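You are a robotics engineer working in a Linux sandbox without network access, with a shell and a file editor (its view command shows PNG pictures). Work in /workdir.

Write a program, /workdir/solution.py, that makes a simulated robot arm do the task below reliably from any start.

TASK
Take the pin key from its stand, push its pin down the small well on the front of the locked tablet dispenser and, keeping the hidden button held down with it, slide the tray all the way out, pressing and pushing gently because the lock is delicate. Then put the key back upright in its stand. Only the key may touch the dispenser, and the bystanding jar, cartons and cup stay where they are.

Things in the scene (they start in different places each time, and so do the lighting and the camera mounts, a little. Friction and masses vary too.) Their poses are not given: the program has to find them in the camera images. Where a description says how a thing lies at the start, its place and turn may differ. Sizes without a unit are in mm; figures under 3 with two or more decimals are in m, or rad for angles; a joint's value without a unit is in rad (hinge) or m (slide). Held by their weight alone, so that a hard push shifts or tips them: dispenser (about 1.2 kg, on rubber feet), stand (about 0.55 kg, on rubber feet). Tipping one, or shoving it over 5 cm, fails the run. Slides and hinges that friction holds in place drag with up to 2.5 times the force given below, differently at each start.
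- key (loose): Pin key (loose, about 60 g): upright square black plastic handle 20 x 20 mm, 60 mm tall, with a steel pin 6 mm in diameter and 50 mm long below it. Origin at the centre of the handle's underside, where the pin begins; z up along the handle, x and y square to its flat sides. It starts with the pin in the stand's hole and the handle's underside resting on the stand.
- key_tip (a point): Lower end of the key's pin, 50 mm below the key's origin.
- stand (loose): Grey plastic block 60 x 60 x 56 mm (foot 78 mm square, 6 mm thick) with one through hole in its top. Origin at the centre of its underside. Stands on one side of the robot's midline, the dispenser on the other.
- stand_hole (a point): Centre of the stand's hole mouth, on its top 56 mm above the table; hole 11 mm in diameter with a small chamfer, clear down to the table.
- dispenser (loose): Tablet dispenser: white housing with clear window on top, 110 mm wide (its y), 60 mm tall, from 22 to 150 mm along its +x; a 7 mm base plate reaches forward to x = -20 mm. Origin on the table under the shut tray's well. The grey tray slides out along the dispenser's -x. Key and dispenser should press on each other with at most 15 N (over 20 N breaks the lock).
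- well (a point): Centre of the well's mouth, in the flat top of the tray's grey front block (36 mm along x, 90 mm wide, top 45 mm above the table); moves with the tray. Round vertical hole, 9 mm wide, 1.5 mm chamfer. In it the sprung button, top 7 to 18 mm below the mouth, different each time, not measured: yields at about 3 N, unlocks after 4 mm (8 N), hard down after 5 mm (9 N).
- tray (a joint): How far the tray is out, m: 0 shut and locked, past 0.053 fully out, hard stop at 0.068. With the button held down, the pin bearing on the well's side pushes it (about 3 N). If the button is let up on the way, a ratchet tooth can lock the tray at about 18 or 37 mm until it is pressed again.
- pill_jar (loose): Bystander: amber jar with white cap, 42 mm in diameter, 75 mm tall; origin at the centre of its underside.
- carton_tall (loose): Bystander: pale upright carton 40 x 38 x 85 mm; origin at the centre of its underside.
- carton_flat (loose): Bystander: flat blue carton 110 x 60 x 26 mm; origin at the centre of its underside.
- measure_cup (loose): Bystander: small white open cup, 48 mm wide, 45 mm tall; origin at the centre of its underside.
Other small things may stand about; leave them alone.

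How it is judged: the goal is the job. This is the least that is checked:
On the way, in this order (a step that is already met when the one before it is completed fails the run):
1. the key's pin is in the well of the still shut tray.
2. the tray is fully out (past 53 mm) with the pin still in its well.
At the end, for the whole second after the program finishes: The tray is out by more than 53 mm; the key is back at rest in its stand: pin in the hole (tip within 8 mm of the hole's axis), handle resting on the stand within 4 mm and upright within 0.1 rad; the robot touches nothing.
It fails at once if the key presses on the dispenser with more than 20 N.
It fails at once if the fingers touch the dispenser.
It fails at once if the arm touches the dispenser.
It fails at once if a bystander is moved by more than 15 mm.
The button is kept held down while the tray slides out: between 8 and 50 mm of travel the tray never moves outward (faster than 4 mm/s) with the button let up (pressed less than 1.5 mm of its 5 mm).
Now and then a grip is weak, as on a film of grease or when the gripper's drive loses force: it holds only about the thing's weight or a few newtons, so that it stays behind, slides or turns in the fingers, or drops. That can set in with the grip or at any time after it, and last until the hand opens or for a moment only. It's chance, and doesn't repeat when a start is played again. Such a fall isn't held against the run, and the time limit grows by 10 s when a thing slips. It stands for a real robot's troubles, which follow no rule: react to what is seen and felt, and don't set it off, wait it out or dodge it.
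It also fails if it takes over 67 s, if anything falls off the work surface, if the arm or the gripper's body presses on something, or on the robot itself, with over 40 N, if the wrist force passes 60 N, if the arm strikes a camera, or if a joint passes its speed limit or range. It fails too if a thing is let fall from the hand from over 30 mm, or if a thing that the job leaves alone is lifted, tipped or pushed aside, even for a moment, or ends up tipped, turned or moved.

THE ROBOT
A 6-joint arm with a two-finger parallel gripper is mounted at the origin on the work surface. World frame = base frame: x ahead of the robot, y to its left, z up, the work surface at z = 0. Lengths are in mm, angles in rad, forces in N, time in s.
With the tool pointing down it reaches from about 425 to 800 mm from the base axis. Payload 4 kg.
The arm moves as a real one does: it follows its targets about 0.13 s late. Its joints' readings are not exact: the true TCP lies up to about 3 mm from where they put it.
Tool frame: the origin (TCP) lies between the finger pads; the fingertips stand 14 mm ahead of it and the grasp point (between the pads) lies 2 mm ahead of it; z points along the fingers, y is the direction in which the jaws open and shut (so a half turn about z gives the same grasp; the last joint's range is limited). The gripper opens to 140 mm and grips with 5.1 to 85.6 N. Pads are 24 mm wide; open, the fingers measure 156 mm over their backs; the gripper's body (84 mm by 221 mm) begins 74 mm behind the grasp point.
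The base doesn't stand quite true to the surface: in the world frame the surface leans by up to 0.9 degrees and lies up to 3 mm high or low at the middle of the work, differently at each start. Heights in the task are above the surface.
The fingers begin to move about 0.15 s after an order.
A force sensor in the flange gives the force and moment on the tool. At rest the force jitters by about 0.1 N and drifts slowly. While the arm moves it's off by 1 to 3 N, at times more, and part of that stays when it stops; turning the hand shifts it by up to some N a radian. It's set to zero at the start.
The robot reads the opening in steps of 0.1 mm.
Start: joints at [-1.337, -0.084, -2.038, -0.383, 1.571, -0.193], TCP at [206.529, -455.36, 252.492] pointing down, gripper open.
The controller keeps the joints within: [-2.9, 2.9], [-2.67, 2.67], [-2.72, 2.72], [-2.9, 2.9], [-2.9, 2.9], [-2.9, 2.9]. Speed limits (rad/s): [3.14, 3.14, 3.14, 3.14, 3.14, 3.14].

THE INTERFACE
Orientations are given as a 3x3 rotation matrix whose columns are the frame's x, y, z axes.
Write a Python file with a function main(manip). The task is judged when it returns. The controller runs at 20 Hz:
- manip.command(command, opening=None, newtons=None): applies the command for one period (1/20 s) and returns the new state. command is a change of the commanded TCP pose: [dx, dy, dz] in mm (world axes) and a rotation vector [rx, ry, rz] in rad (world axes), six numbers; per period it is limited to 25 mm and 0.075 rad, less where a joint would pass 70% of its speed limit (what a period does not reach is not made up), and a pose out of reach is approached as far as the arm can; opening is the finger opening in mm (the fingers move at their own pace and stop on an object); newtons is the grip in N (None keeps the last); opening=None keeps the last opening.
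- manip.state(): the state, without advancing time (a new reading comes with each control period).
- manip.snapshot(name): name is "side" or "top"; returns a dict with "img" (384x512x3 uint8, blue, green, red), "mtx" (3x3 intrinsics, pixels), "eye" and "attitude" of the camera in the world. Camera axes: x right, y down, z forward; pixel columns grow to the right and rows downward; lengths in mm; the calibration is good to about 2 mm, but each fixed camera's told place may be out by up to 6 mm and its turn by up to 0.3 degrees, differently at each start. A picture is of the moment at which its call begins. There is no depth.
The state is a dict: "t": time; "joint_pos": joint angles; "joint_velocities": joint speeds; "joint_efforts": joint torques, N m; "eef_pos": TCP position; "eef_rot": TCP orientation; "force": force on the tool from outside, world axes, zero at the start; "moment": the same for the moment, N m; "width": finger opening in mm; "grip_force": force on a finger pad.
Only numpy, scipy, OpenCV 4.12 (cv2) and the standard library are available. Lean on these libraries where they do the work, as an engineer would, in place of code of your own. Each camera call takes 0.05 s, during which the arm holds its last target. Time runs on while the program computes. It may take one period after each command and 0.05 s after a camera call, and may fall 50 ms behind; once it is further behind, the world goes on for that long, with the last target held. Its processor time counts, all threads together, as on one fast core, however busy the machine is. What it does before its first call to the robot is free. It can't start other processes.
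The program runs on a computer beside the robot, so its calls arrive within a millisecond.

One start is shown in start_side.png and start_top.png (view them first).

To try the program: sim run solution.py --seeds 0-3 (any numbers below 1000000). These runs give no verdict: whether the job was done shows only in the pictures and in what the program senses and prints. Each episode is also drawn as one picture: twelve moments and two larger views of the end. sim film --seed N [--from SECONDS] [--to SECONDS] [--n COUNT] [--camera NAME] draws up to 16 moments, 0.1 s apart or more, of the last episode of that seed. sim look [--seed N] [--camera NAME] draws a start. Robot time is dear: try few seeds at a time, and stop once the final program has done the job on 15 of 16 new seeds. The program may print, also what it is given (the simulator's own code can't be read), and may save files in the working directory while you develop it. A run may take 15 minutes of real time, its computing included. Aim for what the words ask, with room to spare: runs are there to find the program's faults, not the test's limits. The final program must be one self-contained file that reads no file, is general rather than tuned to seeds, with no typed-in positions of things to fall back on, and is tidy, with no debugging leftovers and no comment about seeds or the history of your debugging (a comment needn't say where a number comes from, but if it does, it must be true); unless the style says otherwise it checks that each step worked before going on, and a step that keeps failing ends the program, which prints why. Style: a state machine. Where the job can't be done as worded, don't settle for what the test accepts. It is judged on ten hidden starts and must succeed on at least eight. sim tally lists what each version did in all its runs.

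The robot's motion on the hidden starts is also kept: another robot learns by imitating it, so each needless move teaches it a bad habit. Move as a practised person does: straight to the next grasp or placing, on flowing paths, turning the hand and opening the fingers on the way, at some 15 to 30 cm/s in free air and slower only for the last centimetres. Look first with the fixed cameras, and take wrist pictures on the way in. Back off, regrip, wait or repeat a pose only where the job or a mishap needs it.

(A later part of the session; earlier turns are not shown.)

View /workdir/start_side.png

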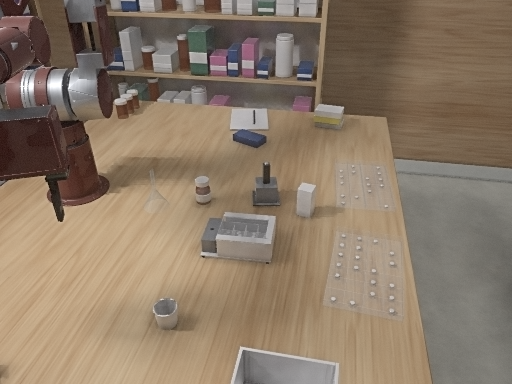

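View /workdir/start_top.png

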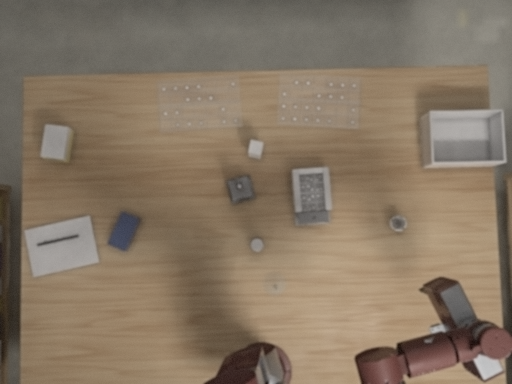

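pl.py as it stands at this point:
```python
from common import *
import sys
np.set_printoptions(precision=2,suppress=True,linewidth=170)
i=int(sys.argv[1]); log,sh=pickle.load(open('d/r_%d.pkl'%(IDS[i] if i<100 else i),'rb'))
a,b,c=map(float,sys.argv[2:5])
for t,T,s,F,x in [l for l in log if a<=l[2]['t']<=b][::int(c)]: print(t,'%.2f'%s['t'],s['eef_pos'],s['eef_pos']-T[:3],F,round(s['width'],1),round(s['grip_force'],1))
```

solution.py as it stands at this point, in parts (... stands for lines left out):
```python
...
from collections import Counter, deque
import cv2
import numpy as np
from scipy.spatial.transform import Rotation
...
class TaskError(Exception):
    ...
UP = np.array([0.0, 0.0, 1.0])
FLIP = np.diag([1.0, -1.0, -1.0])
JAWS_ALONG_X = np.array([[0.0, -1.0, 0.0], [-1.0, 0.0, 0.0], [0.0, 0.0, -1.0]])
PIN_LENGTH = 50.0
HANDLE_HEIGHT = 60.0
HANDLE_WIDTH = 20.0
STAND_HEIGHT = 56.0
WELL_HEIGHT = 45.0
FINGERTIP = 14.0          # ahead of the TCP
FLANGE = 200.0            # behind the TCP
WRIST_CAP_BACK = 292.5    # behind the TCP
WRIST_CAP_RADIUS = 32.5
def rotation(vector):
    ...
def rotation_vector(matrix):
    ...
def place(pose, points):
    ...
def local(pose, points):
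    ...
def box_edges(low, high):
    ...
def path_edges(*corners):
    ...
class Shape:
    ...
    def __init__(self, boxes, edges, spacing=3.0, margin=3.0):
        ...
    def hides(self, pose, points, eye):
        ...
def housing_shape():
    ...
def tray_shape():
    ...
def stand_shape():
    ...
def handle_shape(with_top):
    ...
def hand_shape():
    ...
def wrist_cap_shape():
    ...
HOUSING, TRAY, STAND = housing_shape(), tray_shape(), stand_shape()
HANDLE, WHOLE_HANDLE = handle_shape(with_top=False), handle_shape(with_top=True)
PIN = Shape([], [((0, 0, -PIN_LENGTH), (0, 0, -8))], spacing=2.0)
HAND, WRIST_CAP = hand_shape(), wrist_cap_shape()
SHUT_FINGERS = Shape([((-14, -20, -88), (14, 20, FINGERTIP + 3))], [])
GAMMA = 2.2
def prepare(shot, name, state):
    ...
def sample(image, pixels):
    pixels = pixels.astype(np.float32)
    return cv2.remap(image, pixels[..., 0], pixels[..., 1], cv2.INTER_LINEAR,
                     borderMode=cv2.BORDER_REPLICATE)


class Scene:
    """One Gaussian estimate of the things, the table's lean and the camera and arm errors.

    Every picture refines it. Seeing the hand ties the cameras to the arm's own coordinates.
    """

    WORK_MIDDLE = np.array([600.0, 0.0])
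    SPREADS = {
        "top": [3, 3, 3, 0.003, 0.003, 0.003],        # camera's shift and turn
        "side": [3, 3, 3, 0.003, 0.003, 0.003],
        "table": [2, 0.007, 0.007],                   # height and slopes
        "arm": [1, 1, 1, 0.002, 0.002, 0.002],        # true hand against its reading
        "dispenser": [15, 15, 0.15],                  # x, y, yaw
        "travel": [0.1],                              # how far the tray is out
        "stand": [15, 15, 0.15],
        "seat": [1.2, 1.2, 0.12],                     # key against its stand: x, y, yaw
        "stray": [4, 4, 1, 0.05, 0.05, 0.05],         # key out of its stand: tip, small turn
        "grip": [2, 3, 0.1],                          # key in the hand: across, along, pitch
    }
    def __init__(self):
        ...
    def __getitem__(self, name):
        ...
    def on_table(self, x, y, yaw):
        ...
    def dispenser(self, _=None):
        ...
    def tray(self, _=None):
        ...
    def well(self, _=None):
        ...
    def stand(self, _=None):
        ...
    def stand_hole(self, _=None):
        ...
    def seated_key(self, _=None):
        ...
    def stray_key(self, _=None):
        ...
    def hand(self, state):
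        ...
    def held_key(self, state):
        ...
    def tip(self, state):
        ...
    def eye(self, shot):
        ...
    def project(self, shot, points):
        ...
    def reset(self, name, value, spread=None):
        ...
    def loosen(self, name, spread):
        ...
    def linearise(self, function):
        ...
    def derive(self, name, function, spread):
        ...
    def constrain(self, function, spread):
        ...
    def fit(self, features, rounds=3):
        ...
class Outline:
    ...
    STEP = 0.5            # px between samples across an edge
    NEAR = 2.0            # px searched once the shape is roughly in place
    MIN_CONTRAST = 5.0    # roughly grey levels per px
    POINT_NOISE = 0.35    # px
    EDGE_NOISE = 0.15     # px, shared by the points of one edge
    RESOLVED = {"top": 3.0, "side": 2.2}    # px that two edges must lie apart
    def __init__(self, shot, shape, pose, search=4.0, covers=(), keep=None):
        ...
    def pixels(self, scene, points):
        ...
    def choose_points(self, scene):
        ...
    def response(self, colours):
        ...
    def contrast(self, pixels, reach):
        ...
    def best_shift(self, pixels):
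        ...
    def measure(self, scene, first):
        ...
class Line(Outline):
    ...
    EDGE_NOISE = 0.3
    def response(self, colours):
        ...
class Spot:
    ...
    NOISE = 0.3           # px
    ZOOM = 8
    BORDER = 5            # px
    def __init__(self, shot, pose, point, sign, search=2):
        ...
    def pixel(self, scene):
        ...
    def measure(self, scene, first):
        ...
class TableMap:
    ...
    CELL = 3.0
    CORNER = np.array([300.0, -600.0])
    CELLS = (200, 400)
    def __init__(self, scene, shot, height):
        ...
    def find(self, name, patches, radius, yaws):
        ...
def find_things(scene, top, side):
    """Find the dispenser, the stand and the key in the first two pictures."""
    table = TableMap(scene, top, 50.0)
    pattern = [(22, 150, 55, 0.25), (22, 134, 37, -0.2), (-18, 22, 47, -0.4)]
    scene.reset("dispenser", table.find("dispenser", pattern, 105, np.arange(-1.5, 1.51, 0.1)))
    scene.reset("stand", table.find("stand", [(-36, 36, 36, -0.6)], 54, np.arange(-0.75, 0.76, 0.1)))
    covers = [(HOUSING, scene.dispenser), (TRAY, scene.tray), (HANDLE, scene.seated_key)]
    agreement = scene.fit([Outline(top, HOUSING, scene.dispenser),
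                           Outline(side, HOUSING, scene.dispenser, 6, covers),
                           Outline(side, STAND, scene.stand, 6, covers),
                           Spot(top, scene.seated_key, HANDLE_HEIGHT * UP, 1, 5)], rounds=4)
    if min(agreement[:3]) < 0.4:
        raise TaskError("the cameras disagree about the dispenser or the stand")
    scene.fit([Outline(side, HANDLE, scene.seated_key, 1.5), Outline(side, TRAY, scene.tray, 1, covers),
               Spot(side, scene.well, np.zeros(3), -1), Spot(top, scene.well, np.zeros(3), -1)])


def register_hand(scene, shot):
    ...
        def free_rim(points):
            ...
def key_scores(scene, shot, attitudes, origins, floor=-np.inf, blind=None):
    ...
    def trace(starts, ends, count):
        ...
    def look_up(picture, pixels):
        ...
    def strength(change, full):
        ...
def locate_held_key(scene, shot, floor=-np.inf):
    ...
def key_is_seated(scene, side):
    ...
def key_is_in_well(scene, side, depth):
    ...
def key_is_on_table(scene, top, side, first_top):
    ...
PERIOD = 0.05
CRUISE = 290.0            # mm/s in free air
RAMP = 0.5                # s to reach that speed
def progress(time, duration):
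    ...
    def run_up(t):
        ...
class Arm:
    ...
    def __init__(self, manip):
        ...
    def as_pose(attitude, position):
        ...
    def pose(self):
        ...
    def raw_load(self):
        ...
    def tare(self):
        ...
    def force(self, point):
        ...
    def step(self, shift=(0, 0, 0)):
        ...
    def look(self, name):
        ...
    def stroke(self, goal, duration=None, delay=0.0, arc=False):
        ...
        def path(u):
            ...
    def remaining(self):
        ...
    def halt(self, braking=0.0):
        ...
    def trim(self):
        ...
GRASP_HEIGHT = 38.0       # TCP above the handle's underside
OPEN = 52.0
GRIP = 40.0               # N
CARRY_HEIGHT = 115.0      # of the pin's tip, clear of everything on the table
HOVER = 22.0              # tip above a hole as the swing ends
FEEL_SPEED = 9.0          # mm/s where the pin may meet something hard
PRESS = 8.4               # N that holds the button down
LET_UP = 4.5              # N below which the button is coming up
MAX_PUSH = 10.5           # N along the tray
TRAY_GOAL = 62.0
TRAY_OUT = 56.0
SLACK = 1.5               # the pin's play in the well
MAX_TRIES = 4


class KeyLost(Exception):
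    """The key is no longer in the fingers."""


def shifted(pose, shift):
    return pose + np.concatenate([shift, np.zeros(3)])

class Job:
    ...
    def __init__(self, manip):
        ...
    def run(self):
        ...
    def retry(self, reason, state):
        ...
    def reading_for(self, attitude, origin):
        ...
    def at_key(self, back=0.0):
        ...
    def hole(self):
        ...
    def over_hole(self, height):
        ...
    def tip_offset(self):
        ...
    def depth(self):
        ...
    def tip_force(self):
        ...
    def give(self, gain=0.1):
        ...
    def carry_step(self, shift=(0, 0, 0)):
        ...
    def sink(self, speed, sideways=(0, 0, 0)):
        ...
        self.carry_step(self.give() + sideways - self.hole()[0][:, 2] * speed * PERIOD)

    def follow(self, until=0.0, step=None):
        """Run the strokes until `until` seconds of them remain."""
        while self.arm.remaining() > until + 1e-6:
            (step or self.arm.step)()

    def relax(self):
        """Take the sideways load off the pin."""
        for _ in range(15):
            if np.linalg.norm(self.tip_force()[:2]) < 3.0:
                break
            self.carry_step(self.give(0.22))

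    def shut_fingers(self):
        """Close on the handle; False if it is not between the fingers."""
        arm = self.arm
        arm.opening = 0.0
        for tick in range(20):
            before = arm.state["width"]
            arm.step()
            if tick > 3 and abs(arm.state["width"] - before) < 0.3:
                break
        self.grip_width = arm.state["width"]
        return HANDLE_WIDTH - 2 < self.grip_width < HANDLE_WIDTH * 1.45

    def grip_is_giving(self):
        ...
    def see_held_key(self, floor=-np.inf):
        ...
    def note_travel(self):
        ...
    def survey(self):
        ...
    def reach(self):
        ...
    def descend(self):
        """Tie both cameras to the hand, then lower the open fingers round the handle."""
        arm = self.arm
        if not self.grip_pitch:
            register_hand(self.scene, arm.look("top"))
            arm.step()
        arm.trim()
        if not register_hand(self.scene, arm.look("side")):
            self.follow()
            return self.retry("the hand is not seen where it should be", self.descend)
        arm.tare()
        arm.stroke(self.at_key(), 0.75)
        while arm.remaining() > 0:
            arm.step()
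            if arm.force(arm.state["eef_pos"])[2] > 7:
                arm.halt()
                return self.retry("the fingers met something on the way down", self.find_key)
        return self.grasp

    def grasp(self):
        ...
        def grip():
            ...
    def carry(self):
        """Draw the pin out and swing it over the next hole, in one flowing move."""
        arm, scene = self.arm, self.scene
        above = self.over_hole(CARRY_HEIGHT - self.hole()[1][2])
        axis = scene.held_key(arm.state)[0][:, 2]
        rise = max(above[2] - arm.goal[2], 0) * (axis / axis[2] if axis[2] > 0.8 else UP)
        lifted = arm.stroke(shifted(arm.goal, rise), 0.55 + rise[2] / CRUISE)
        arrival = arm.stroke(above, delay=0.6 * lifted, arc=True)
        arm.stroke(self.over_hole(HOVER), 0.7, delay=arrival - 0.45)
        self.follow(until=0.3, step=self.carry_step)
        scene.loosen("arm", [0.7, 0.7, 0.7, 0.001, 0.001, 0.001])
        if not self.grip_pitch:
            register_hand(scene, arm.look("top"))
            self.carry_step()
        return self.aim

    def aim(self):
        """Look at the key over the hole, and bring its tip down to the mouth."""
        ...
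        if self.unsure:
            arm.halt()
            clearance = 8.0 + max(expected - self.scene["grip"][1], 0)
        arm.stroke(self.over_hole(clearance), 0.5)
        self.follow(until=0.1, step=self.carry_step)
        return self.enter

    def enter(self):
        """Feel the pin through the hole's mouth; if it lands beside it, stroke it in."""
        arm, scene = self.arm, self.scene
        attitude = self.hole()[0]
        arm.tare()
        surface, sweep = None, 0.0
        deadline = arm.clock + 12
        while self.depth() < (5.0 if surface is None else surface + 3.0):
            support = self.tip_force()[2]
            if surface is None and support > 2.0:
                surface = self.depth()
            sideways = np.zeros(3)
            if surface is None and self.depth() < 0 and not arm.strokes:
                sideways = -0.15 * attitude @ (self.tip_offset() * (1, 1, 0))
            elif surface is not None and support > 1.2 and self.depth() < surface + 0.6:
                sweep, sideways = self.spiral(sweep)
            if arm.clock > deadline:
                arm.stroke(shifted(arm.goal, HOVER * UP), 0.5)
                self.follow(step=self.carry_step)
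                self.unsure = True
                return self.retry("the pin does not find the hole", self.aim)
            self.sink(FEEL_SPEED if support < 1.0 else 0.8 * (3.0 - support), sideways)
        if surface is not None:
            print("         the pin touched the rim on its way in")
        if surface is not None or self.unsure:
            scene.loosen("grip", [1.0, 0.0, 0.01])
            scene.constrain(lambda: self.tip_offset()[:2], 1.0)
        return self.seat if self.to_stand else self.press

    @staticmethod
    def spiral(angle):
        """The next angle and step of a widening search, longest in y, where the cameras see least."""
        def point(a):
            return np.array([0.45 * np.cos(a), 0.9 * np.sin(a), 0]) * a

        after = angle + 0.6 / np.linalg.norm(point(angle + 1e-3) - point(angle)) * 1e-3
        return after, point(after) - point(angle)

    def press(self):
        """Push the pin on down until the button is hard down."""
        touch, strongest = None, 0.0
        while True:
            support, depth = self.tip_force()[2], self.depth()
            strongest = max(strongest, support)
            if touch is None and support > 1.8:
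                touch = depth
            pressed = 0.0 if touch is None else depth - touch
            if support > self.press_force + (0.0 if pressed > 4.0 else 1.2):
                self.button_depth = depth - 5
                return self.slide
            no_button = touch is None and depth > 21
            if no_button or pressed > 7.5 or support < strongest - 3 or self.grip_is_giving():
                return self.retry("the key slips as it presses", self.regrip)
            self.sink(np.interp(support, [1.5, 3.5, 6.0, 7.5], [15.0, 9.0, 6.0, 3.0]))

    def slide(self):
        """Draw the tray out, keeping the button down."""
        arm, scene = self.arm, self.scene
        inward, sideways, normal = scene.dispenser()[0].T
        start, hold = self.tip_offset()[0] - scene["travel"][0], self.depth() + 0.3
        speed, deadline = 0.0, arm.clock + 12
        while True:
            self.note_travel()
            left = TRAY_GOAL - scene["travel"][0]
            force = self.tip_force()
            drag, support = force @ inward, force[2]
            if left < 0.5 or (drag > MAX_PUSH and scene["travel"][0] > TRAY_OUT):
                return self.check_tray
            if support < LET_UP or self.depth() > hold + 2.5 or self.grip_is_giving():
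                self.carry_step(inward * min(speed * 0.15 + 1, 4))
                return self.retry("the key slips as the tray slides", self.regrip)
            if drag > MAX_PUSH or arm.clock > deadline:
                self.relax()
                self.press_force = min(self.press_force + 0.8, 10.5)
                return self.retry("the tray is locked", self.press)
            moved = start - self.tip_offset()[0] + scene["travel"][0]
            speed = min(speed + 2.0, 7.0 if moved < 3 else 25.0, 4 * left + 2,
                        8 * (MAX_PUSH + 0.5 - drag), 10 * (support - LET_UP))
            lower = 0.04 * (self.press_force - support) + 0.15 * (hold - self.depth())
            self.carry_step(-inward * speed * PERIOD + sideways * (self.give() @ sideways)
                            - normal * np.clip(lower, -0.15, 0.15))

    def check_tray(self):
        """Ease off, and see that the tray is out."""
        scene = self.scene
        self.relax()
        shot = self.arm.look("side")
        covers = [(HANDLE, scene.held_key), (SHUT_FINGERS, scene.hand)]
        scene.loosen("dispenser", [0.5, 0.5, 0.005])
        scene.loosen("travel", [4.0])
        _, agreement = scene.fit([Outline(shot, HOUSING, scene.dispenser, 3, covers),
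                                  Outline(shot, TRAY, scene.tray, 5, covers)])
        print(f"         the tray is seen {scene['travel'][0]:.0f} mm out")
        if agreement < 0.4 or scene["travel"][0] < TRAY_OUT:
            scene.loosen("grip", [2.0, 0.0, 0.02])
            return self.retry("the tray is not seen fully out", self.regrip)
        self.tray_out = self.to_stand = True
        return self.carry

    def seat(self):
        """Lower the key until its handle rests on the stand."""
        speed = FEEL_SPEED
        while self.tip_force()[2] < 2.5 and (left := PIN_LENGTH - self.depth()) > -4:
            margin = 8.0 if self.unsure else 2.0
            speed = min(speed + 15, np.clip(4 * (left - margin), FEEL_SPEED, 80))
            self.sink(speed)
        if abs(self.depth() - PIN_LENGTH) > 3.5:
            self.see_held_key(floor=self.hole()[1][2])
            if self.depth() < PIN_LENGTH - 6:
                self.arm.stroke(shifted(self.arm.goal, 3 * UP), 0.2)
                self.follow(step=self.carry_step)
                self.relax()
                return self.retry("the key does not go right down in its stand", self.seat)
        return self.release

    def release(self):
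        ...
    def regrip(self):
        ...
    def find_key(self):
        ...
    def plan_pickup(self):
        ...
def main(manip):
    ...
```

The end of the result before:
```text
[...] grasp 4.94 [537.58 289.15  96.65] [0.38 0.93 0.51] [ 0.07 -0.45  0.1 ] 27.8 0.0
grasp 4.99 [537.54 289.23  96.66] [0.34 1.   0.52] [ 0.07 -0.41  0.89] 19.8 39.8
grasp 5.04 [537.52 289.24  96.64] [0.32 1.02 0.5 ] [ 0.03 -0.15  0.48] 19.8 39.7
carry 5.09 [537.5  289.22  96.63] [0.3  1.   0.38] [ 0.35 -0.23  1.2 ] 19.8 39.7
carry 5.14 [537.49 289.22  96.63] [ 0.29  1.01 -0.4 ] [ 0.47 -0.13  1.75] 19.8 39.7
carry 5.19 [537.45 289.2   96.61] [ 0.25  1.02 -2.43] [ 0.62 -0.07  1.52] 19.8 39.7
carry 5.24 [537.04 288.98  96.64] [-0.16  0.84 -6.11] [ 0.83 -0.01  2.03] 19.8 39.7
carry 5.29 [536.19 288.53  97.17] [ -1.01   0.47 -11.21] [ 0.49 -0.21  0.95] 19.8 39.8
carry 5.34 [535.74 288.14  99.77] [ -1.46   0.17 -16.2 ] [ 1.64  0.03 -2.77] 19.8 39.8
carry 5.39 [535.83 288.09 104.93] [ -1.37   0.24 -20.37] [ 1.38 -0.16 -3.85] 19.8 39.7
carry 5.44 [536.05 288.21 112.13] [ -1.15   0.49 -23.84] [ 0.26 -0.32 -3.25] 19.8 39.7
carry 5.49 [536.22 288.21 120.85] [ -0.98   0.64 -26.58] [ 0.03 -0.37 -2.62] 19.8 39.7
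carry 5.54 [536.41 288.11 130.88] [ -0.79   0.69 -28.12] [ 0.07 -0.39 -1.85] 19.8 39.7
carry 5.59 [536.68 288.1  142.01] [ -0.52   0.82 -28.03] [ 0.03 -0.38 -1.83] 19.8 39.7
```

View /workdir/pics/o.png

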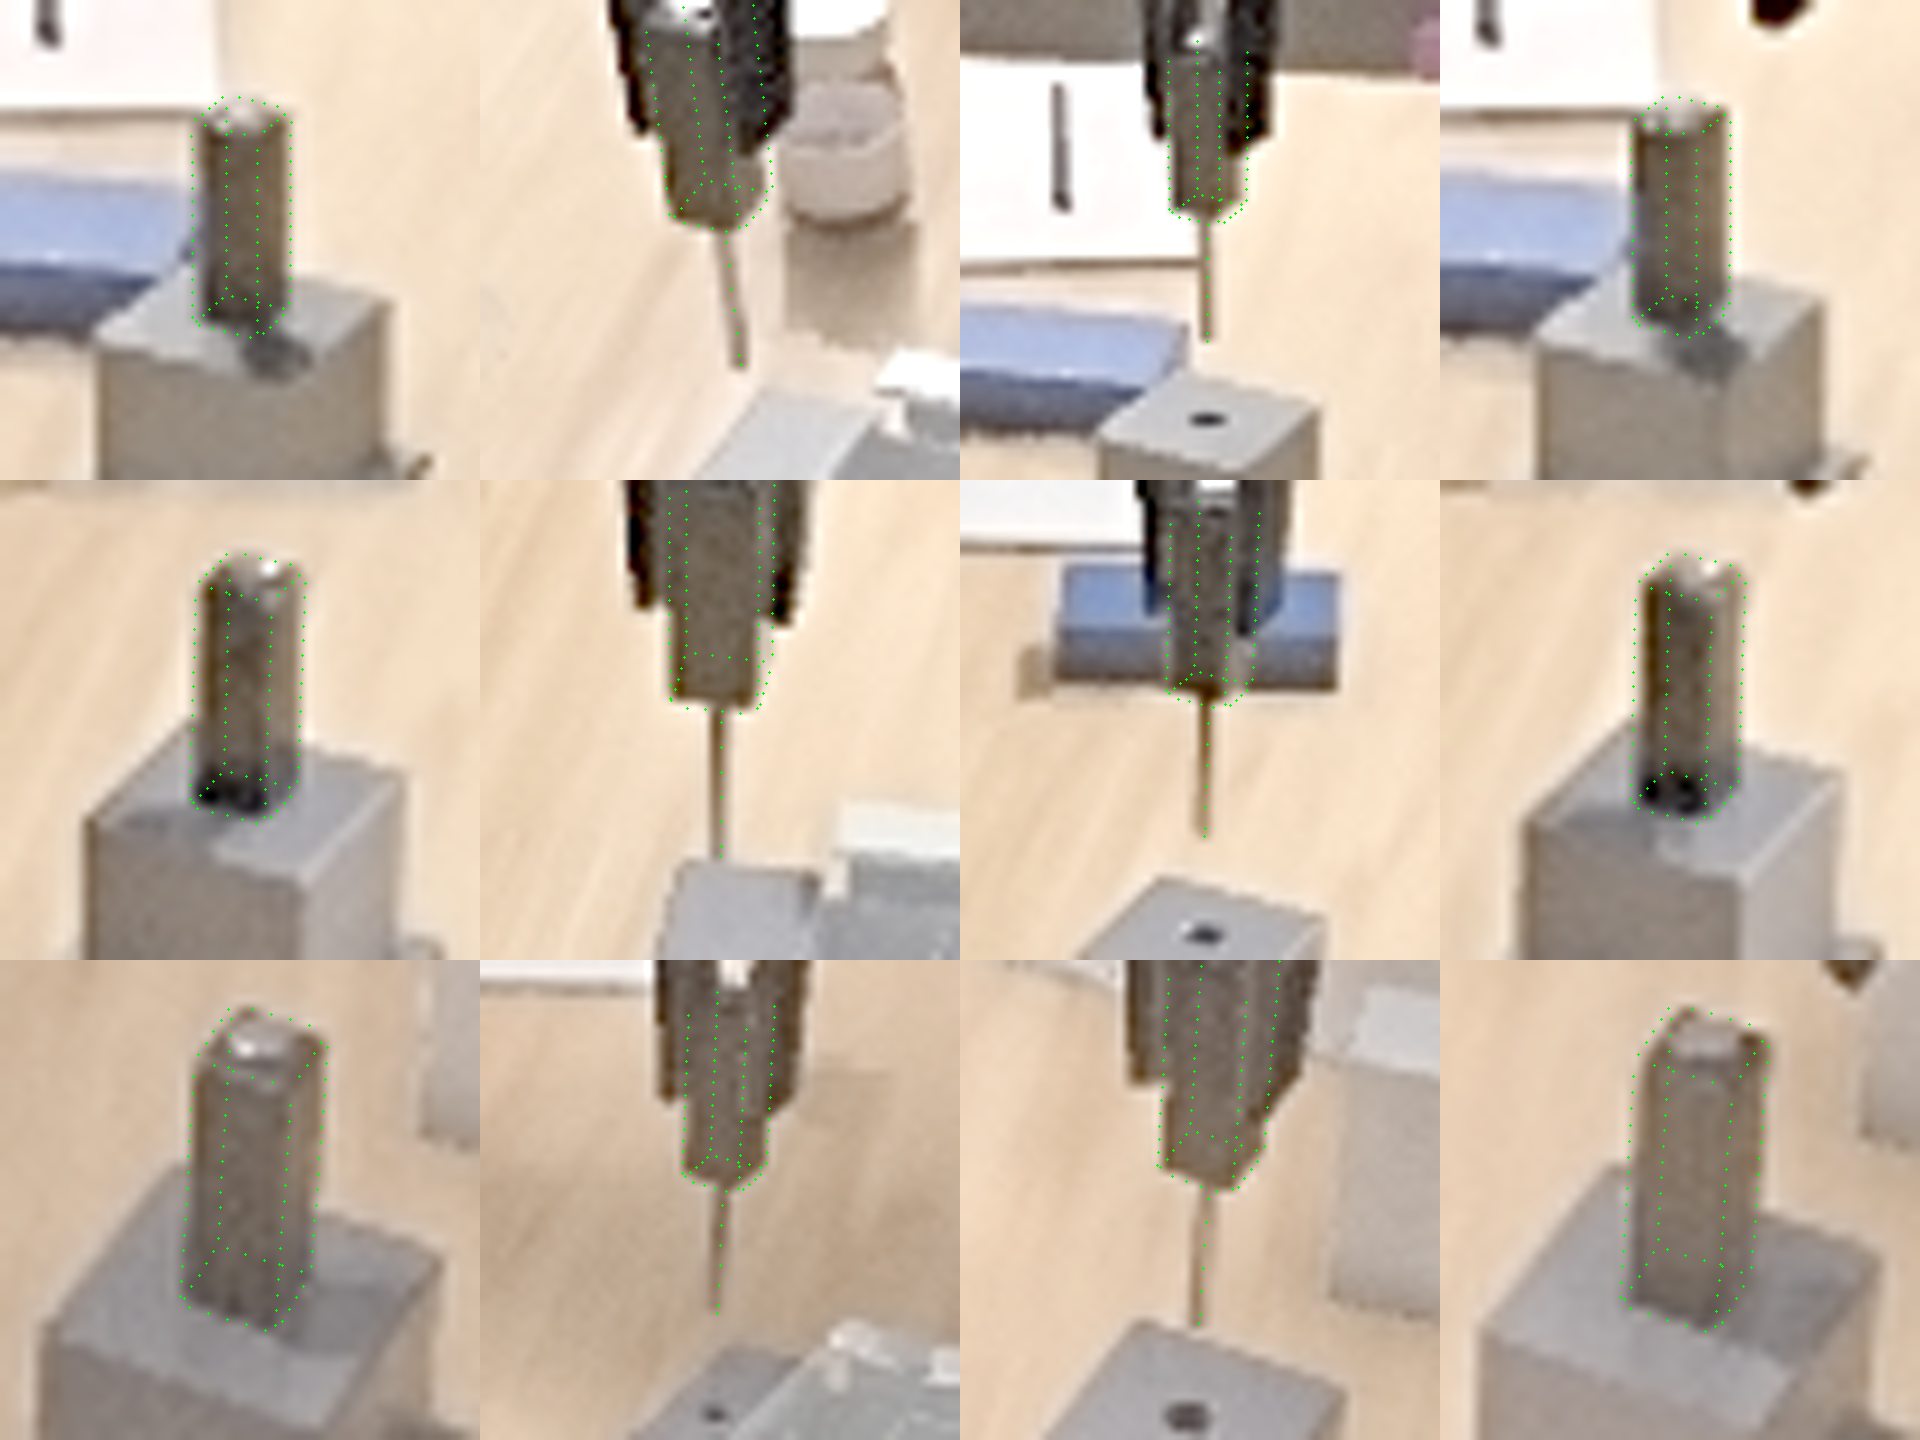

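```bash
cd /workdir; python3 - <<'E'
exec(open('ed.py').read())
rep('"seat": [1.2, 1.2, 0.12],  ','"seat": [0.6, 0.6, 0.05],  ')
rep('''    scene.fit([Outline(side, HANDLE, scene.seated_key, 1.5), Outline(side, TRAY, scene.tray, 1, covers),
''','''    scene.fit([Outline(side, TRAY, scene.tray, 1, covers),
''')
between("    def relax(self):","    def shut_fingers",'''    def unload(self):
        """Start to take the spring out of the arm, by aiming it at where it is."""
        arm = self.arm
        arm.stroke(np.concatenate([arm.pose()[:3], arm.goal[3:]]), 0.2)

''')
rep('''        if not self.grip_pitch:
            register_hand(scene, arm.look("top"))
            self.carry_step()
        return self.aim
''','''        if not self.grip_pitch:
            top = arm.look("top")
            register_hand(scene, top)
            if not self.to_stand:
                scene.fit([Spot(top, scene.stand_hole, np.zeros(3), -1)])
            self.carry_step()
        return self.aim
''')
between("    def enter(self):","    def press(self):",'''    def enter(self):
        """Feel the pin through the hole's mouth; if it lands beside it, stroke it in."""
        arm, scene = self.arm, self.scene
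        attitude = self.hole()[0]
        arm.tare()
        waypoints = deque(np.array(point) for point in SEARCH)
        depths = deque([self.depth()], maxlen=5)
        surface, deadline = None, arm.clock + 12
        while depths[-1] < (5.0 if surface is None else surface + 3.0):
            force, offset = self.tip_force(), self.tip_offset() * (1, 1, 0)
            support, pressure, sideways = force[2], 3.5, np.zeros(3)
            if surface is None and support > 2.0:
                surface = depths[-1]
            if surface is None:
                if depths[-1] < 0 and not arm.strokes:
                    sideways = -0.15 * attitude @ offset
            elif np.linalg.norm(force[:2]) > 0.6 * support + 0.3:
                pressure = 6.5                                      # the chamfer is guiding it
            elif support > 1.5 and depths[-1] - depths[0] < 0.15:   # on the flat
                way = waypoints[0] - attitude @ offset
                sideways = 0.4 * way / np.linalg.norm(way)
                if np.linalg.norm(way) < 1.0:
                    waypoints.popleft()
            if arm.clock > deadline or not waypoints:
                arm.stroke(self.over_hole(HOVER), 0.6)
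                self.follow(step=self.carry_step)
                self.unsure = True
                return self.retry("the pin does not find the hole", self.aim)
            self.sink(FEEL_SPEED if support < 1.0 else 0.8 * (pressure - support), sideways)
            depths.append(self.depth())
        if surface is not None:
            print("         the pin touched the rim on its way in")
        if surface is not None or self.unsure:
            scene.loosen("grip", [1.0, 0.0, 0.01])
            scene.constrain(lambda: self.tip_offset()[:2], 1.0)
        arm.trim()
        return self.seat if self.to_stand else self.press

''')
rep('''MAX_TRIES = 4
''','''MAX_TRIES = 4
# Where to stroke the pin round a missed hole: mostly along y, which the cameras judge worst.
SEARCH = [(0, 5, 0), (0, -6, 0), (2.5, -6, 0), (2.5, 8, 0), (0, 11, 0), (-2.5, 8, 0), (-2.5, -8, 0), (0, -12, 0)]
''')
rep('''                self.carry_step(inward * min(speed * 0.15 + 1, 4))
''','')
rep('''                self.relax()
                self.press_force''','''                self.unload()
                self.follow(step=self.carry_step)
                self.press_force''')
rep('''        """Ease off, and see that the tray is out."""
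        scene = self.scene
        self.relax()
''','''        """See that the tray is out, and ease off."""
        scene = self.scene
''')
rep('''        self.tray_out = self.to_stand = True
''','''        self.tray_out = self.to_stand = True
        self.unload()
        self.follow(until=0.1, step=self.carry_step)
''')
rep('''                self.follow(step=self.carry_step)
                self.relax()
''','''                self.follow(step=self.carry_step)
''')
rep('''        self.relax()
        for _ in range(25):''','''        self.unload()
        self.follow(step=self.carry_step)
        for _ in range(25):''')
save()
E
cat > probe.py <<'E'
_enter=Job.enter
TRUTH=[]
def enter(self):
    x0=self.scene.x.copy()
    nxt=_enter(self)
    if nxt==self.aim or self.to_stand: return nxt
    x1=self.scene.x.copy(); self.scene.x=x0
    a=self.arm
    for i in range(2): self.sink(10)
    for i in range(4): self.carry_step(self.give())
    out=[]
    for ax in (1,0):
        ends=[]
        for sg in (1,-1):
            d=np.eye(3)[ax]*sg
            for i in range(70):
                a.step(d*.25)
                if -self.tip_force()@d>.9 and i>3: break
            ends.append((self.scene.tip(a.state)-self.hole()[1])[ax])
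        for i in range(8): a.step(-d*(ends[0]-ends[1]+1.8)/2/8)
        out.insert(0,(round(float(np.mean(ends)),2),round(float(ends[0]-ends[1]),1)))
    print('PROBE',out,np.round(self.hole()[1]))
    _pk.dump((a.state,(self.scene.tip(a.state)-self.hole()[1])[:2]-[out[0][0],out[1][0]]),open('d/truth_%d.pkl'%int(self.first_top['eye'][2]*1000),'wb'))
    self.scene.x=x1
    return nxt
Job.enter=enter
E
mkdir -p old; cp d/r_* old/; cat solution.py probe.py devtail.py > dev.py; sim run dev.py --seeds 5-9 | grep -v drawn; sim run dev.py --seeds 1 | grep -v drawn
```

```text
seed 5: ran (66.41 s, 0.21 s of it while the program computed)
  peaks (forces smoothed over 0.04 s; joint_speed as a share of its limit): {'wrist_N': 12.44, 'joint_speed': 0.61}
  printed:
    1448422 survey@0.0 reach@0.1 descend@3.7 grasp@4.6 carry@5.0 aim@7.8 enter@8.3[ 1.61 38.29  0.24] 
      >>the pin touched the rim on its way in
     
      >>PROBE [(9.23, 16.3), (10.85, 16.3)] [ 420. -152.   42.]
     press@25.4 slide@25.8 d=5.8 
      >>the key slips as the tray slides
     regrip@28.0 
      >>the key left the fingers
     find_key@29.1 plan_pickup@31.5 reach@31.5 descend@33.5 grasp@34.3 carry@34.7 aim@37.7 enter@38.2[ -9.2   36.58 104.54] 
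      >>the pin touched the rim on its way in
     seat@40.2 release@41.8 d=49.4 reach@42.8 descend@44.3 grasp@45.2 carry@45.6 aim@48.4 enter@48.9[ 0.36 37.57 -0.02] 
      >>PROBE [(-5.96, 15.8), (9.53, 16.3)] [ 398. -149.   41.]
     press@61.8 
      >>the key slips as it presses
     regrip@62.9 
      >>the key has moved in the fingers
     press@63.6 
      >>the key slips as it presses
     regrip@63.6 press@64.4 
      >>the key slips as it presses
     regrip@64.4 press@65.1 STOPPED the key slips as it presses (4 times) enter:lat2.2,z-1.6..5.9 press:lat1.8,z-0.9..8.6 slide:lat3.1,z6.1..13.2 seat:lat3.0,z-2.6..2.1
seed 6: ran (25.4 s, 0.15 s of it while the program computed)
  peaks (forces smoothed over 0.04 s; joint_speed as a share of its limit): {'wrist_N': 12.28, 'joint_speed': 0.28}
  printed:
    1454785 survey@0.0 reach@0.1 descend@2.1 grasp@3.0 carry@3.5 aim@6.4 enter@6.9[-0.56 38.76 -0.34] 
      >>PROBE [(1.01, 3.5), (-0.9, 3.8)] [449. 263.  48.]
     press@12.3 slide@13.5 d=16.5 check_tray@17.4 
      >>the tray is seen 60 mm out
     carry@17.5 aim@20.5 enter@21.0[-0.62 38.83 -0.35] seat@22.1 release@23.1 d=50.0 DONE enter:lat1.9,z-1.7..0.2 press:lat1.5,z-0.7..8.3 slide:lat7.5,z5.6..11.5 seat:lat0.1,z-1.3..0.2
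seed 7: ran (25.29 s, 0.14 s of it while the program computed)
  peaks (forces smoothed over 0.04 s; joint_speed as a share of its limit): {'wrist_N': 11.2, 'joint_speed': 0.25}
  printed:
    1442461 survey@0.0 reach@0.1 descend@3.3 grasp@4.2 carry@4.6 aim@6.7 enter@7.2[ 0.8  37.73 -0.34] 
      >>PROBE [(1.12, 3.5), (1.02, 3.2)] [ 562. -104.   46.]
     press@13.1 slide@14.5 d=18.2 check_tray@18.2 
      >>the tray is seen 62 mm out
     carry@18.3 aim@20.4 enter@20.9[ 0.67 37.7  -0.43] seat@21.9 release@23.0 d=50.2 DONE enter:lat2.3,z-1.6..0.2 press:lat1.4,z-1.2..8.4 slide:lat6.2,z6.1..11.3 seat:lat0.8,z-1.3..2.2
seed 8: ran (25.4 s, 0.15 s of it while the program computed)
  peaks (forces smoothed over 0.04 s; joint_speed as a share of its limit): {'wrist_N': 11.2, 'joint_speed': 0.27}
  printed:
    1454188 survey@0.0 reach@0.1 descend@2.4 grasp@3.2 carry@3.6 aim@6.6 enter@7.1[ 0.47 38.08  0.03] 
      >>PROBE [(1.63, 3.5), (-0.69, 2.2)] [424. 336.  45.]
     press@12.3 slide@13.6 d=17.1 check_tray@17.4 
      >>the tray is seen 63 mm out
     carry@17.5 aim@20.4 enter@20.9[ 0.3  37.98  0.1 ] seat@22.1 release@23.1 d=50.2 DONE enter:lat2.7,z-1.6..0.3 press:lat1.6,z-0.8..8.3 slide:lat4.8,z6.6..11.5 seat:lat0.1,z-1.4..0.5
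seed 9: ran (25.33 s, 0.13 s of it while the program computed)
  peaks (forces smoothed over 0.04 s; joint_speed as a share of its limit): {'wrist_N': 15.61, 'joint_speed': 0.29}
  printed:
    1463088 survey@0.0 reach@0.1 descend@2.9 grasp@3.8 carry@4.2 aim@6.4 enter@6.9[ 0.57 37.73  0.18] 
      >>the pin touched the rim on its way in
     
      >>PROBE [(-0.08, 3.7), (2.8, 3.9)] [ 483. -221.   45.]
     press@13.1 slide@14.3 d=12.7 check_tray@18.1 
      >>the tray is seen 62 mm out
     carry@18.3 aim@20.5 enter@21.0[ 1.71 37.87  1.03] seat@22.0 release@23.0 d=49.8 DONE enter:lat1.9,z-1.3..6.9 press:lat1.3,z-0.5..8.1 slide:lat5.0,z7.7..11.2 seat:lat1.7,z-1.4..2.5
5 run
seed 1: ran (27.45 s, 0.15 s of it while the program computed)
  peaks (forces smoothed over 0.04 s; joint_speed as a share of its limit): {'wrist_N': 11.4, 'joint_speed': 0.22}
  printed:
    1459397 survey@0.0 reach@0.1 descend@3.4 grasp@4.2 carry@4.7 aim@7.3 enter@7.8[ 0.34 38.98  0.24] 
      >>the pin touched the rim on its way in
     
      >>PROBE [(-0.39, 4.0), (2.58, 3.8)] [ 521. -301.   44.]
     press@13.5 slide@15.5 d=22.2 check_tray@19.4 
      >>the tray is seen 62 mm out
     carry@19.6 aim@22.4 enter@22.9[ 1.97 38.98  1.28] seat@24.1 release@25.1 d=50.2 DONE enter:lat2.0,z-2.2..6.6 press:lat1.3,z-1.8..8.2 slide:lat5.1,z7.6..11.0 seat:lat0.9,z-2.1..1.2
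1 run
```

```bash
cd /workdir; python3 pl.py 5 8.3 13 2; python3 pl.py 5 25.3 29.2 3; python3 pl.py 9 6.9 8.6 1; sim film --seed 5 --from 8 --to 45 --n 16
```

```text
enter 8.33 [ 420.35 -151.95  135.57] [0.35 0.85 2.8 ] [-0.03 -0.08 -0.59] 19.9 24.4
enter 8.43 [ 420.01 -152.14  130.82] [ 0.   0.8 -0.9] [ 0.01 -0.03 -1.58] 19.9 24.4
enter 8.53 [ 420.54 -152.63  129.7 ] [ 0.49  0.42 -1.13] [-0.01  0.09 -0.08] 19.9 24.4
enter 8.63 [ 420.98 -153.19  129.4 ] [ 0.96 -0.15 -1.31] [-0.49  0.22  2.64] 19.9 24.4
enter 8.73 [ 420.85 -153.06  128.84] [ 0.82 -0.02 -1.78] [-0.03  0.03  2.27] 19.9 24.4
enter 8.83 [ 420.77 -152.98  128.56] [ 0.74  0.05 -1.99] [ 0.41 -0.02  2.95] 19.9 24.4
enter 8.93 [ 420.58 -152.89  128.22] [ 0.52  0.16 -2.3 ] [ 0.59 -0.12  3.14] 19.9 24.4
enter 9.03 [ 420.42 -152.79  127.93] [ 0.32  0.26 -2.54] [ 0.61 -0.1   2.67] 19.9 24.4
enter 9.13 [ 420.37 -152.75  127.76] [ 0.24  0.3  -2.64] [ 0.63 -0.06  2.78] 19.9 24.4
enter 9.23 [ 420.37 -152.74  127.63] [ 0.19  0.31 -2.71] [ 0.68 -0.04  2.79] 19.9 24.4
enter 9.33 [ 420.36 -152.74  127.51] [ 0.11  0.33 -2.77] [ 0.76 -0.09  2.76] 19.9 24.4
enter 9.43 [ 420.28 -152.74  127.32] [-0.02  0.33 -2.93] [ 0.55 -0.05  3.17] 19.9 24.4
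enter 9.53 [ 420.3  -152.75  127.24] [-0.06  0.33 -2.96] [ 0.66 -0.05  3.08] 19.9 24.4
enter 9.63 [ 420.3  -152.74  127.16] [-0.12  0.33 -3.  ] [ 0.71 -0.09  2.93] 19.9 24.4
enter 9.73 [ 420.29 -152.73  127.05] [-0.19  0.35 -3.06] [ 0.72 -0.09  2.99] 19.9 24.4
enter 9.83 [ 420.28 -152.74  126.95] [-0.28  0.35 -3.13] [ 0.78 -0.09  2.89] 19.9 24.4
enter 9.93 [ 420.23 -152.74  126.81] [-0.37  0.35 -3.24] [ 0.65 -0.07  3.01] 19.9 24.4
enter 10.03 [ 420.31 -152.81  126.81] [-0.32  0.28 -3.18] [0.43 0.04 2.77] 19.9 24.4
enter 10.13 [ 420.36 -152.8   126.81] [-0.25 -0.51 -3.12] [0.24 0.06 2.59] 19.9 24.4
enter 10.23 [ 420.5  -152.32  126.77] [-0.09 -0.83 -3.07] [ 0.05 -0.17  2.22] 19.9 24.4
enter 10.33 [ 420.64 -151.58  126.67] [ 0.07 -0.49 -3.01] [-0.17 -0.2   1.29] 19.9 24.4
enter 10.43 [ 420.67 -151.06  126.55] [ 0.06 -0.01  1.07] [ 0.02 -0.13  1.79] 19.9 24.4
enter 10.53 [ 420.81 -151.02  126.42] [0.21 0.03 0.93] [-0.47 -0.04  1.73] 19.9 24.4
enter 10.63 [ 420.82 -150.99  126.19] [0.24 0.06 0.7 ] [-0.45  0.12  2.43] 19.9 24.4
enter 10.73 [ 420.79 -150.88  126.07] [ 0.21 -0.33  0.58] [-0.33  0.05  2.34] 19.9 24.4
enter 10.83 [ 420.76 -150.39  125.89] [ 0.18 -0.34  0.4 ] [-0.05 -0.09  2.44] 19.9 24.4
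enter 10.93 [ 420.76 -149.82  125.71] [ 0.17 -0.27  0.22] [ 0.39 -0.17  2.47] 19.9 24.4
enter 11.03 [ 420.68 -149.25  125.48] [ 0.1  -0.21 -0.01] [ 0.57 -0.17  2.42] 19.9 24.4
enter 11.13 [ 420.54 -148.71  125.34] [-0.04 -0.16 -0.15] [ 0.48 -0.14  2.36] 19.9 24.4
enter 11.23 [ 420.42 -148.18  125.31] [-0.16 -0.13 -0.18] [ 0.31 -0.23  1.05] 19.9 24.4
enter 11.33 [ 420.34 -147.67  125.3 ] [-0.24 -0.12 -0.19] [ 0.27 -0.29  0.5 ] 19.9 24.4
enter 11.43 [ 420.3  -147.17  125.31] [-0.28 -0.12 -0.18] [ 0.08 -0.28  0.11] 19.9 24.4
enter 11.53 [ 420.3  -146.63  125.32] [-0.28 -0.08 -0.17] [ 0.04 -0.16 -0.14] 19.9 24.4
enter 11.63 [ 420.36 -146.16  125.4 ] [-0.22 -0.11 -0.08] [ 0.01 -0.04 -0.57] 19.9 24.4
enter 11.73 [ 420.49 -145.74  125.56] [-0.09 -0.19  0.08] [ 0.04 -0.1  -0.21] 19.9 24.4
enter 11.83 [ 420.55 -145.28  125.65] [-0.03 -0.24  0.16] [-0.11 -0.08 -0.58] 19.9 24.4
enter 11.93 [ 420.58 -144.81  125.69] [ 0.   -0.27  0.2 ] [-0.07 -0.15 -0.1 ] 19.9 24.4
enter 12.03 [ 420.61 -144.33  125.72] [ 0.03 -0.28  0.23] [-0.05 -0.09 -0.47] 19.9 24.4
enter 12.13 [ 420.62 -143.84  125.73] [ 0.03 -0.3   0.25] [-0.09 -0.06 -0.61] 19.9 24.4
enter 12.23 [ 420.63 -143.35  125.75] [ 0.04 -0.31  0.26] [-0.07 -0.14 -0.25] 19.9 24.4
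enter 12.33 [ 420.63 -142.85  125.75] [ 0.04 -0.31  0.26] [-0.03 -0.13 -0.66] 19.9 24.4
enter 12.43 [ 420.63 -142.36  125.76] [ 0.05 -0.32  0.27] [-0.06 -0.14 -0.09] 19.9 24.4
enter 12.53 [ 420.63 -141.86  125.76] [ 0.05 -0.32  0.27] [-0.05 -0.12 -0.67] 19.9 24.4
enter 12.63 [ 420.64 -141.34  125.76] [ 0.06 -0.3   0.27] [-0.08 -0.11 -0.54] 19.9 24.4
enter 12.73 [ 420.65 -140.84  125.76] [ 0.06 -0.3   0.27] [-0.06 -0.16 -0.54] 19.9 24.4
enter 12.83 [ 420.65 -140.34  125.76] [ 0.06 -0.3   0.27] [-0.08 -0.14 -0.23] 19.9 24.4
enter 12.93 [ 420.65 -139.85  125.77] [ 0.07 -0.3   0.28] [-0.02 -0.13 -0.21] 19.9 24.4
enter 25.33 [ 424.61 -142.13  126.05] [-2.75 -0.13  0.56] [-0.08 -0.06 -0.59] 19.9 24.4
press 25.48 [ 428.19 -142.04  125.98] [-1.44 -0.05  1.24] [-0.11 -0.03 -0.36] 19.9 24.4
press 25.63 [ 429.88 -142.01  124.94] [ 0.28 -0.04  2.32] [-0.68  0.05  2.33] 19.9 24.4
press 25.78 [ 431.11 -142.64  124.39] [ 1.7  -0.76  3.  ] [-1.21  0.42  6.43] 19.8 40.0
slide 25.93 [ 431.51 -142.86  124.26] [ 2.51 -1.16  2.9 ] [-2.55  0.99 11.78] 19.8 40.0
slide 26.08 [ 431.29 -142.73  124.26] [ 3.26 -1.33  2.5 ] [-2.17  0.82 13.15] 19.8 40.0
slide 26.23 [ 430.45 -142.26  124.4 ] [ 3.47 -0.92  2.71] [ 1.38 -0.95  7.51] 19.8 40.0
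slide 26.38 [ 429.56 -142.    124.37] [ 3.65 -0.65  2.96] [ 1.56 -0.89  7.75] 19.8 40.0
slide 26.53 [ 428.76 -141.92  124.36] [ 3.9  -0.67  3.09] [ 1.87 -0.46  8.69] 19.8 40.0
slide 26.68 [ 427.83 -141.85  124.35] [ 4.11 -0.74  3.19] [ 1.97 -0.4   8.81] 19.8 40.0
slide 26.83 [ 426.57 -141.74  124.33] [ 4.78 -0.88  3.19] [ 1.98 -0.41  9.31] 19.8 40.0
slide 26.98 [ 424.4  -141.48  124.26] [ 5.44 -0.99  3.12] [ 2.11 -0.69  9.41] 19.8 40.0
slide 27.13 [ 421.12 -141.03  123.99] [ 5.78 -1.01  2.88] [ 1.91 -0.61  8.52] 19.8 40.0
slide 27.28 [ 417.47 -140.45  124.07] [ 5.84 -0.96  2.87] [ 2.65 -0.7   7.97] 19.8 40.0
slide 27.43 [ 414.01 -140.    124.37] [ 6.08 -1.1   3.06] [ 1.89 -0.52  8.18] 19.8 40.0
slide 27.58 [ 410.3  -139.46  124.37] [ 6.09 -1.05  3.2 ] [ 1.82 -0.64  8.35] 19.8 40.0
slide 27.73 [ 406.65 -139.02  124.37] [ 6.17 -1.08  3.23] [ 1.99 -0.67  9.22] 19.8 40.0
slide 27.88 [ 402.81 -138.51  124.21] [ 6.05 -1.06  3.17] [ 1.84 -0.64  8.19] 19.8 40.0
regrip 28.03 [ 396.03 -136.22  120.51] [ 0.99  0.98 -0.52] [-0.02 -0.02 -0.12] 19.8 40.0
regrip 28.18 [ 396.1  -136.64  121.31] [-2.35  0.56 -0.68] [-0.03 -0.09  0.06] 19.8 40.0
regrip 28.33 [ 398.38 -137.24  122.49] [-0.06 -0.04  0.51] [ 0.06 -0.07 -0.84] 19.8 40.0
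regrip 28.48 [ 398.51 -137.08  122.4 ] [0.07 0.12 0.42] [-0.12 -0.05  0.33] 27.3 0.0
regrip 28.63 [ 398.5  -136.95  122.3 ] [0.05 0.24 0.32] [-0.06  0.    0.17] 5.3 0.0
regrip 28.78 [ 398.5  -136.91  122.27] [0.05 0.28 0.28] [-0.09 -0.03  0.29] 0.5 0.0
regrip 28.93 [ 398.51 -136.89  122.25] [0.06 0.3  0.27] [-0.15 -0.01  0.05] 0.5 0.0
regrip 29.08 [ 398.51 -136.88  122.24] [0.06 0.31 0.26] [-0.08 -0.05  0.55] 0.5 0.0
enter 6.93 [ 483.36 -221.65  139.58] [0.76 0.54 3.87] [-0.   -0.02 -0.14] 23.3 40.0
enter 6.98 [ 483.06 -221.82  137.03] [0.47 0.38 1.89] [-0.07  0.   -0.14] 23.3 40.0
enter 7.03 [ 483.08 -222.05  135.59] [0.56 0.2  0.9 ] [-0.1  -0.04 -0.15] 23.3 40.0
enter 7.08 [ 483.27 -222.29  134.98] [ 0.84 -0.03  0.74] [-0.06  0.02 -0.95] 23.3 40.0
enter 7.13 [ 483.47 -222.52  134.74] [ 1.17 -0.29  0.94] [-0.04 -0.   -0.82] 23.3 40.0
enter 7.18 [ 483.54 -222.65  134.48] [ 1.4  -0.49  1.14] [-0.01 -0.01 -0.5 ] 23.3 40.0
enter 7.23 [ 483.45 -222.65  134.08] [ 1.49 -0.59  1.18] [-0.05 -0.03  0.26] 23.3 40.0
enter 7.28 [ 483.26 -222.57  133.58] [ 1.48 -0.61  1.13] [-0.05 -0.05 -0.33] 23.3 40.0
enter 7.33 [ 483.24 -222.59  133.35] [ 1.6  -0.72  1.35] [-0.06 -0.05 -0.43] 23.3 40.0
enter 7.38 [ 483.32 -222.69  133.27] [ 1.83 -0.91  1.35] [-0.3   0.11  1.43] 23.3 40.0
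enter 7.43 [ 483.34 -222.74  133.17] [ 1.87 -0.98  1.27] [-0.56  0.28  3.13] 23.3 40.0
enter 7.48 [ 483.32 -222.73  133.1 ] [ 1.89 -0.98  1.16] [-0.76  0.34  4.56] 23.3 40.0
enter 7.53 [ 483.28 -222.7   133.06] [ 1.89 -0.98  1.05] [-0.77  0.38  5.24] 23.3 40.0
enter 7.58 [ 483.24 -222.67  133.02] [ 1.87 -0.96  0.93] [-0.67  0.34  5.63] 23.3 40.0
enter 7.63 [ 483.2  -222.65  132.99] [ 1.86 -0.95  0.78] [-0.54  0.33  6.34] 23.3 40.0
enter 7.68 [ 483.2  -222.64  132.99] [ 1.87 -0.96  0.67] [-0.49  0.31  6.2 ] 23.3 40.0
enter 7.73 [ 483.2  -222.64  132.98] [ 1.95 -1.36  0.53] [-0.44  0.32  6.9 ] 23.3 40.0
enter 7.78 [ 483.18 -222.63  132.98] [ 2.02 -1.74  0.4 ] [-0.45  0.27  6.68] 23.3 40.0
enter 7.83 [ 483.06 -222.54  133.  ] [ 1.98 -2.05  0.29] [-0.35  0.29  6.77] 23.3 40.0
enter 7.88 [ 482.9  -222.37  133.05] [ 1.88 -2.28  0.25] [-0.03  0.16  5.65] 23.3 40.0
enter 7.93 [ 482.74 -222.16  133.1 ] [ 1.77 -2.46  0.23] [ 0.38 -0.12  5.16] 23.3 40.0
enter 7.98 [ 482.52 -221.82  133.12] [ 1.56 -2.5   0.22] [ 0.74 -0.41  4.36] 23.3 40.0
enter 8.03 [ 482.23 -221.39  133.04] [ 1.23 -2.4   0.12] [ 1.04 -0.97  3.92] 23.3 40.0
enter 8.08 [ 481.98 -220.86  132.89] [ 0.92 -2.19 -0.05] [ 0.83 -1.17  4.05] 23.3 40.0
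enter 8.13 [ 481.29 -219.69  131.84] [ 0.2  -0.93 -1.1 ] [ 0.45 -1.14  3.43] 23.3 40.0
enter 8.18 [ 480.61 -218.52  130.65] [-0.48  0.24 -1.84] [ 0.02 -0.09 -0.12] 23.3 40.0
enter 8.23 [ 480.86 -218.6   131.07] [-0.31  0.18 -0.97] [ 1.15 -0.33 -1.3 ] 23.3 40.0
enter 8.28 [ 481.01 -218.68  131.22] [-0.16  0.1  -0.37] [ 0.46 -0.19 -0.44] 23.3 40.0
enter 8.33 [ 481.11 -218.62  131.07] [-0.06  0.16 -0.07] [ 0.17 -0.16  0.2 ] 23.3 40.0
enter 8.38 [ 481.48 -218.84  131.14] [ 0.32 -0.06  0.46] [-0.07 -0.02 -0.54] 23.3 40.0
enter 8.43 [ 481.7  -219.02  130.96] [ 0.54 -0.24  0.72] [-0.01 -0.08 -0.01] 23.3 40.0
enter 8.48 [ 481.78 -219.05  130.53] [ 0.63 -0.27  0.74] [ 0.   -0.02 -0.49] 23.3 40.0
enter 8.53 [ 481.8  -219.07  130.04] [ 0.64 -0.28  0.71] [-0.05 -0.01 -0.18] 23.3 40.0
enter 8.58 [ 481.81 -219.09  129.56] [ 0.02 -0.02  1.06] [-0.02  0.   -0.19] 23.3 40.0
picture: /workdir/pics/part_0_5.png
```

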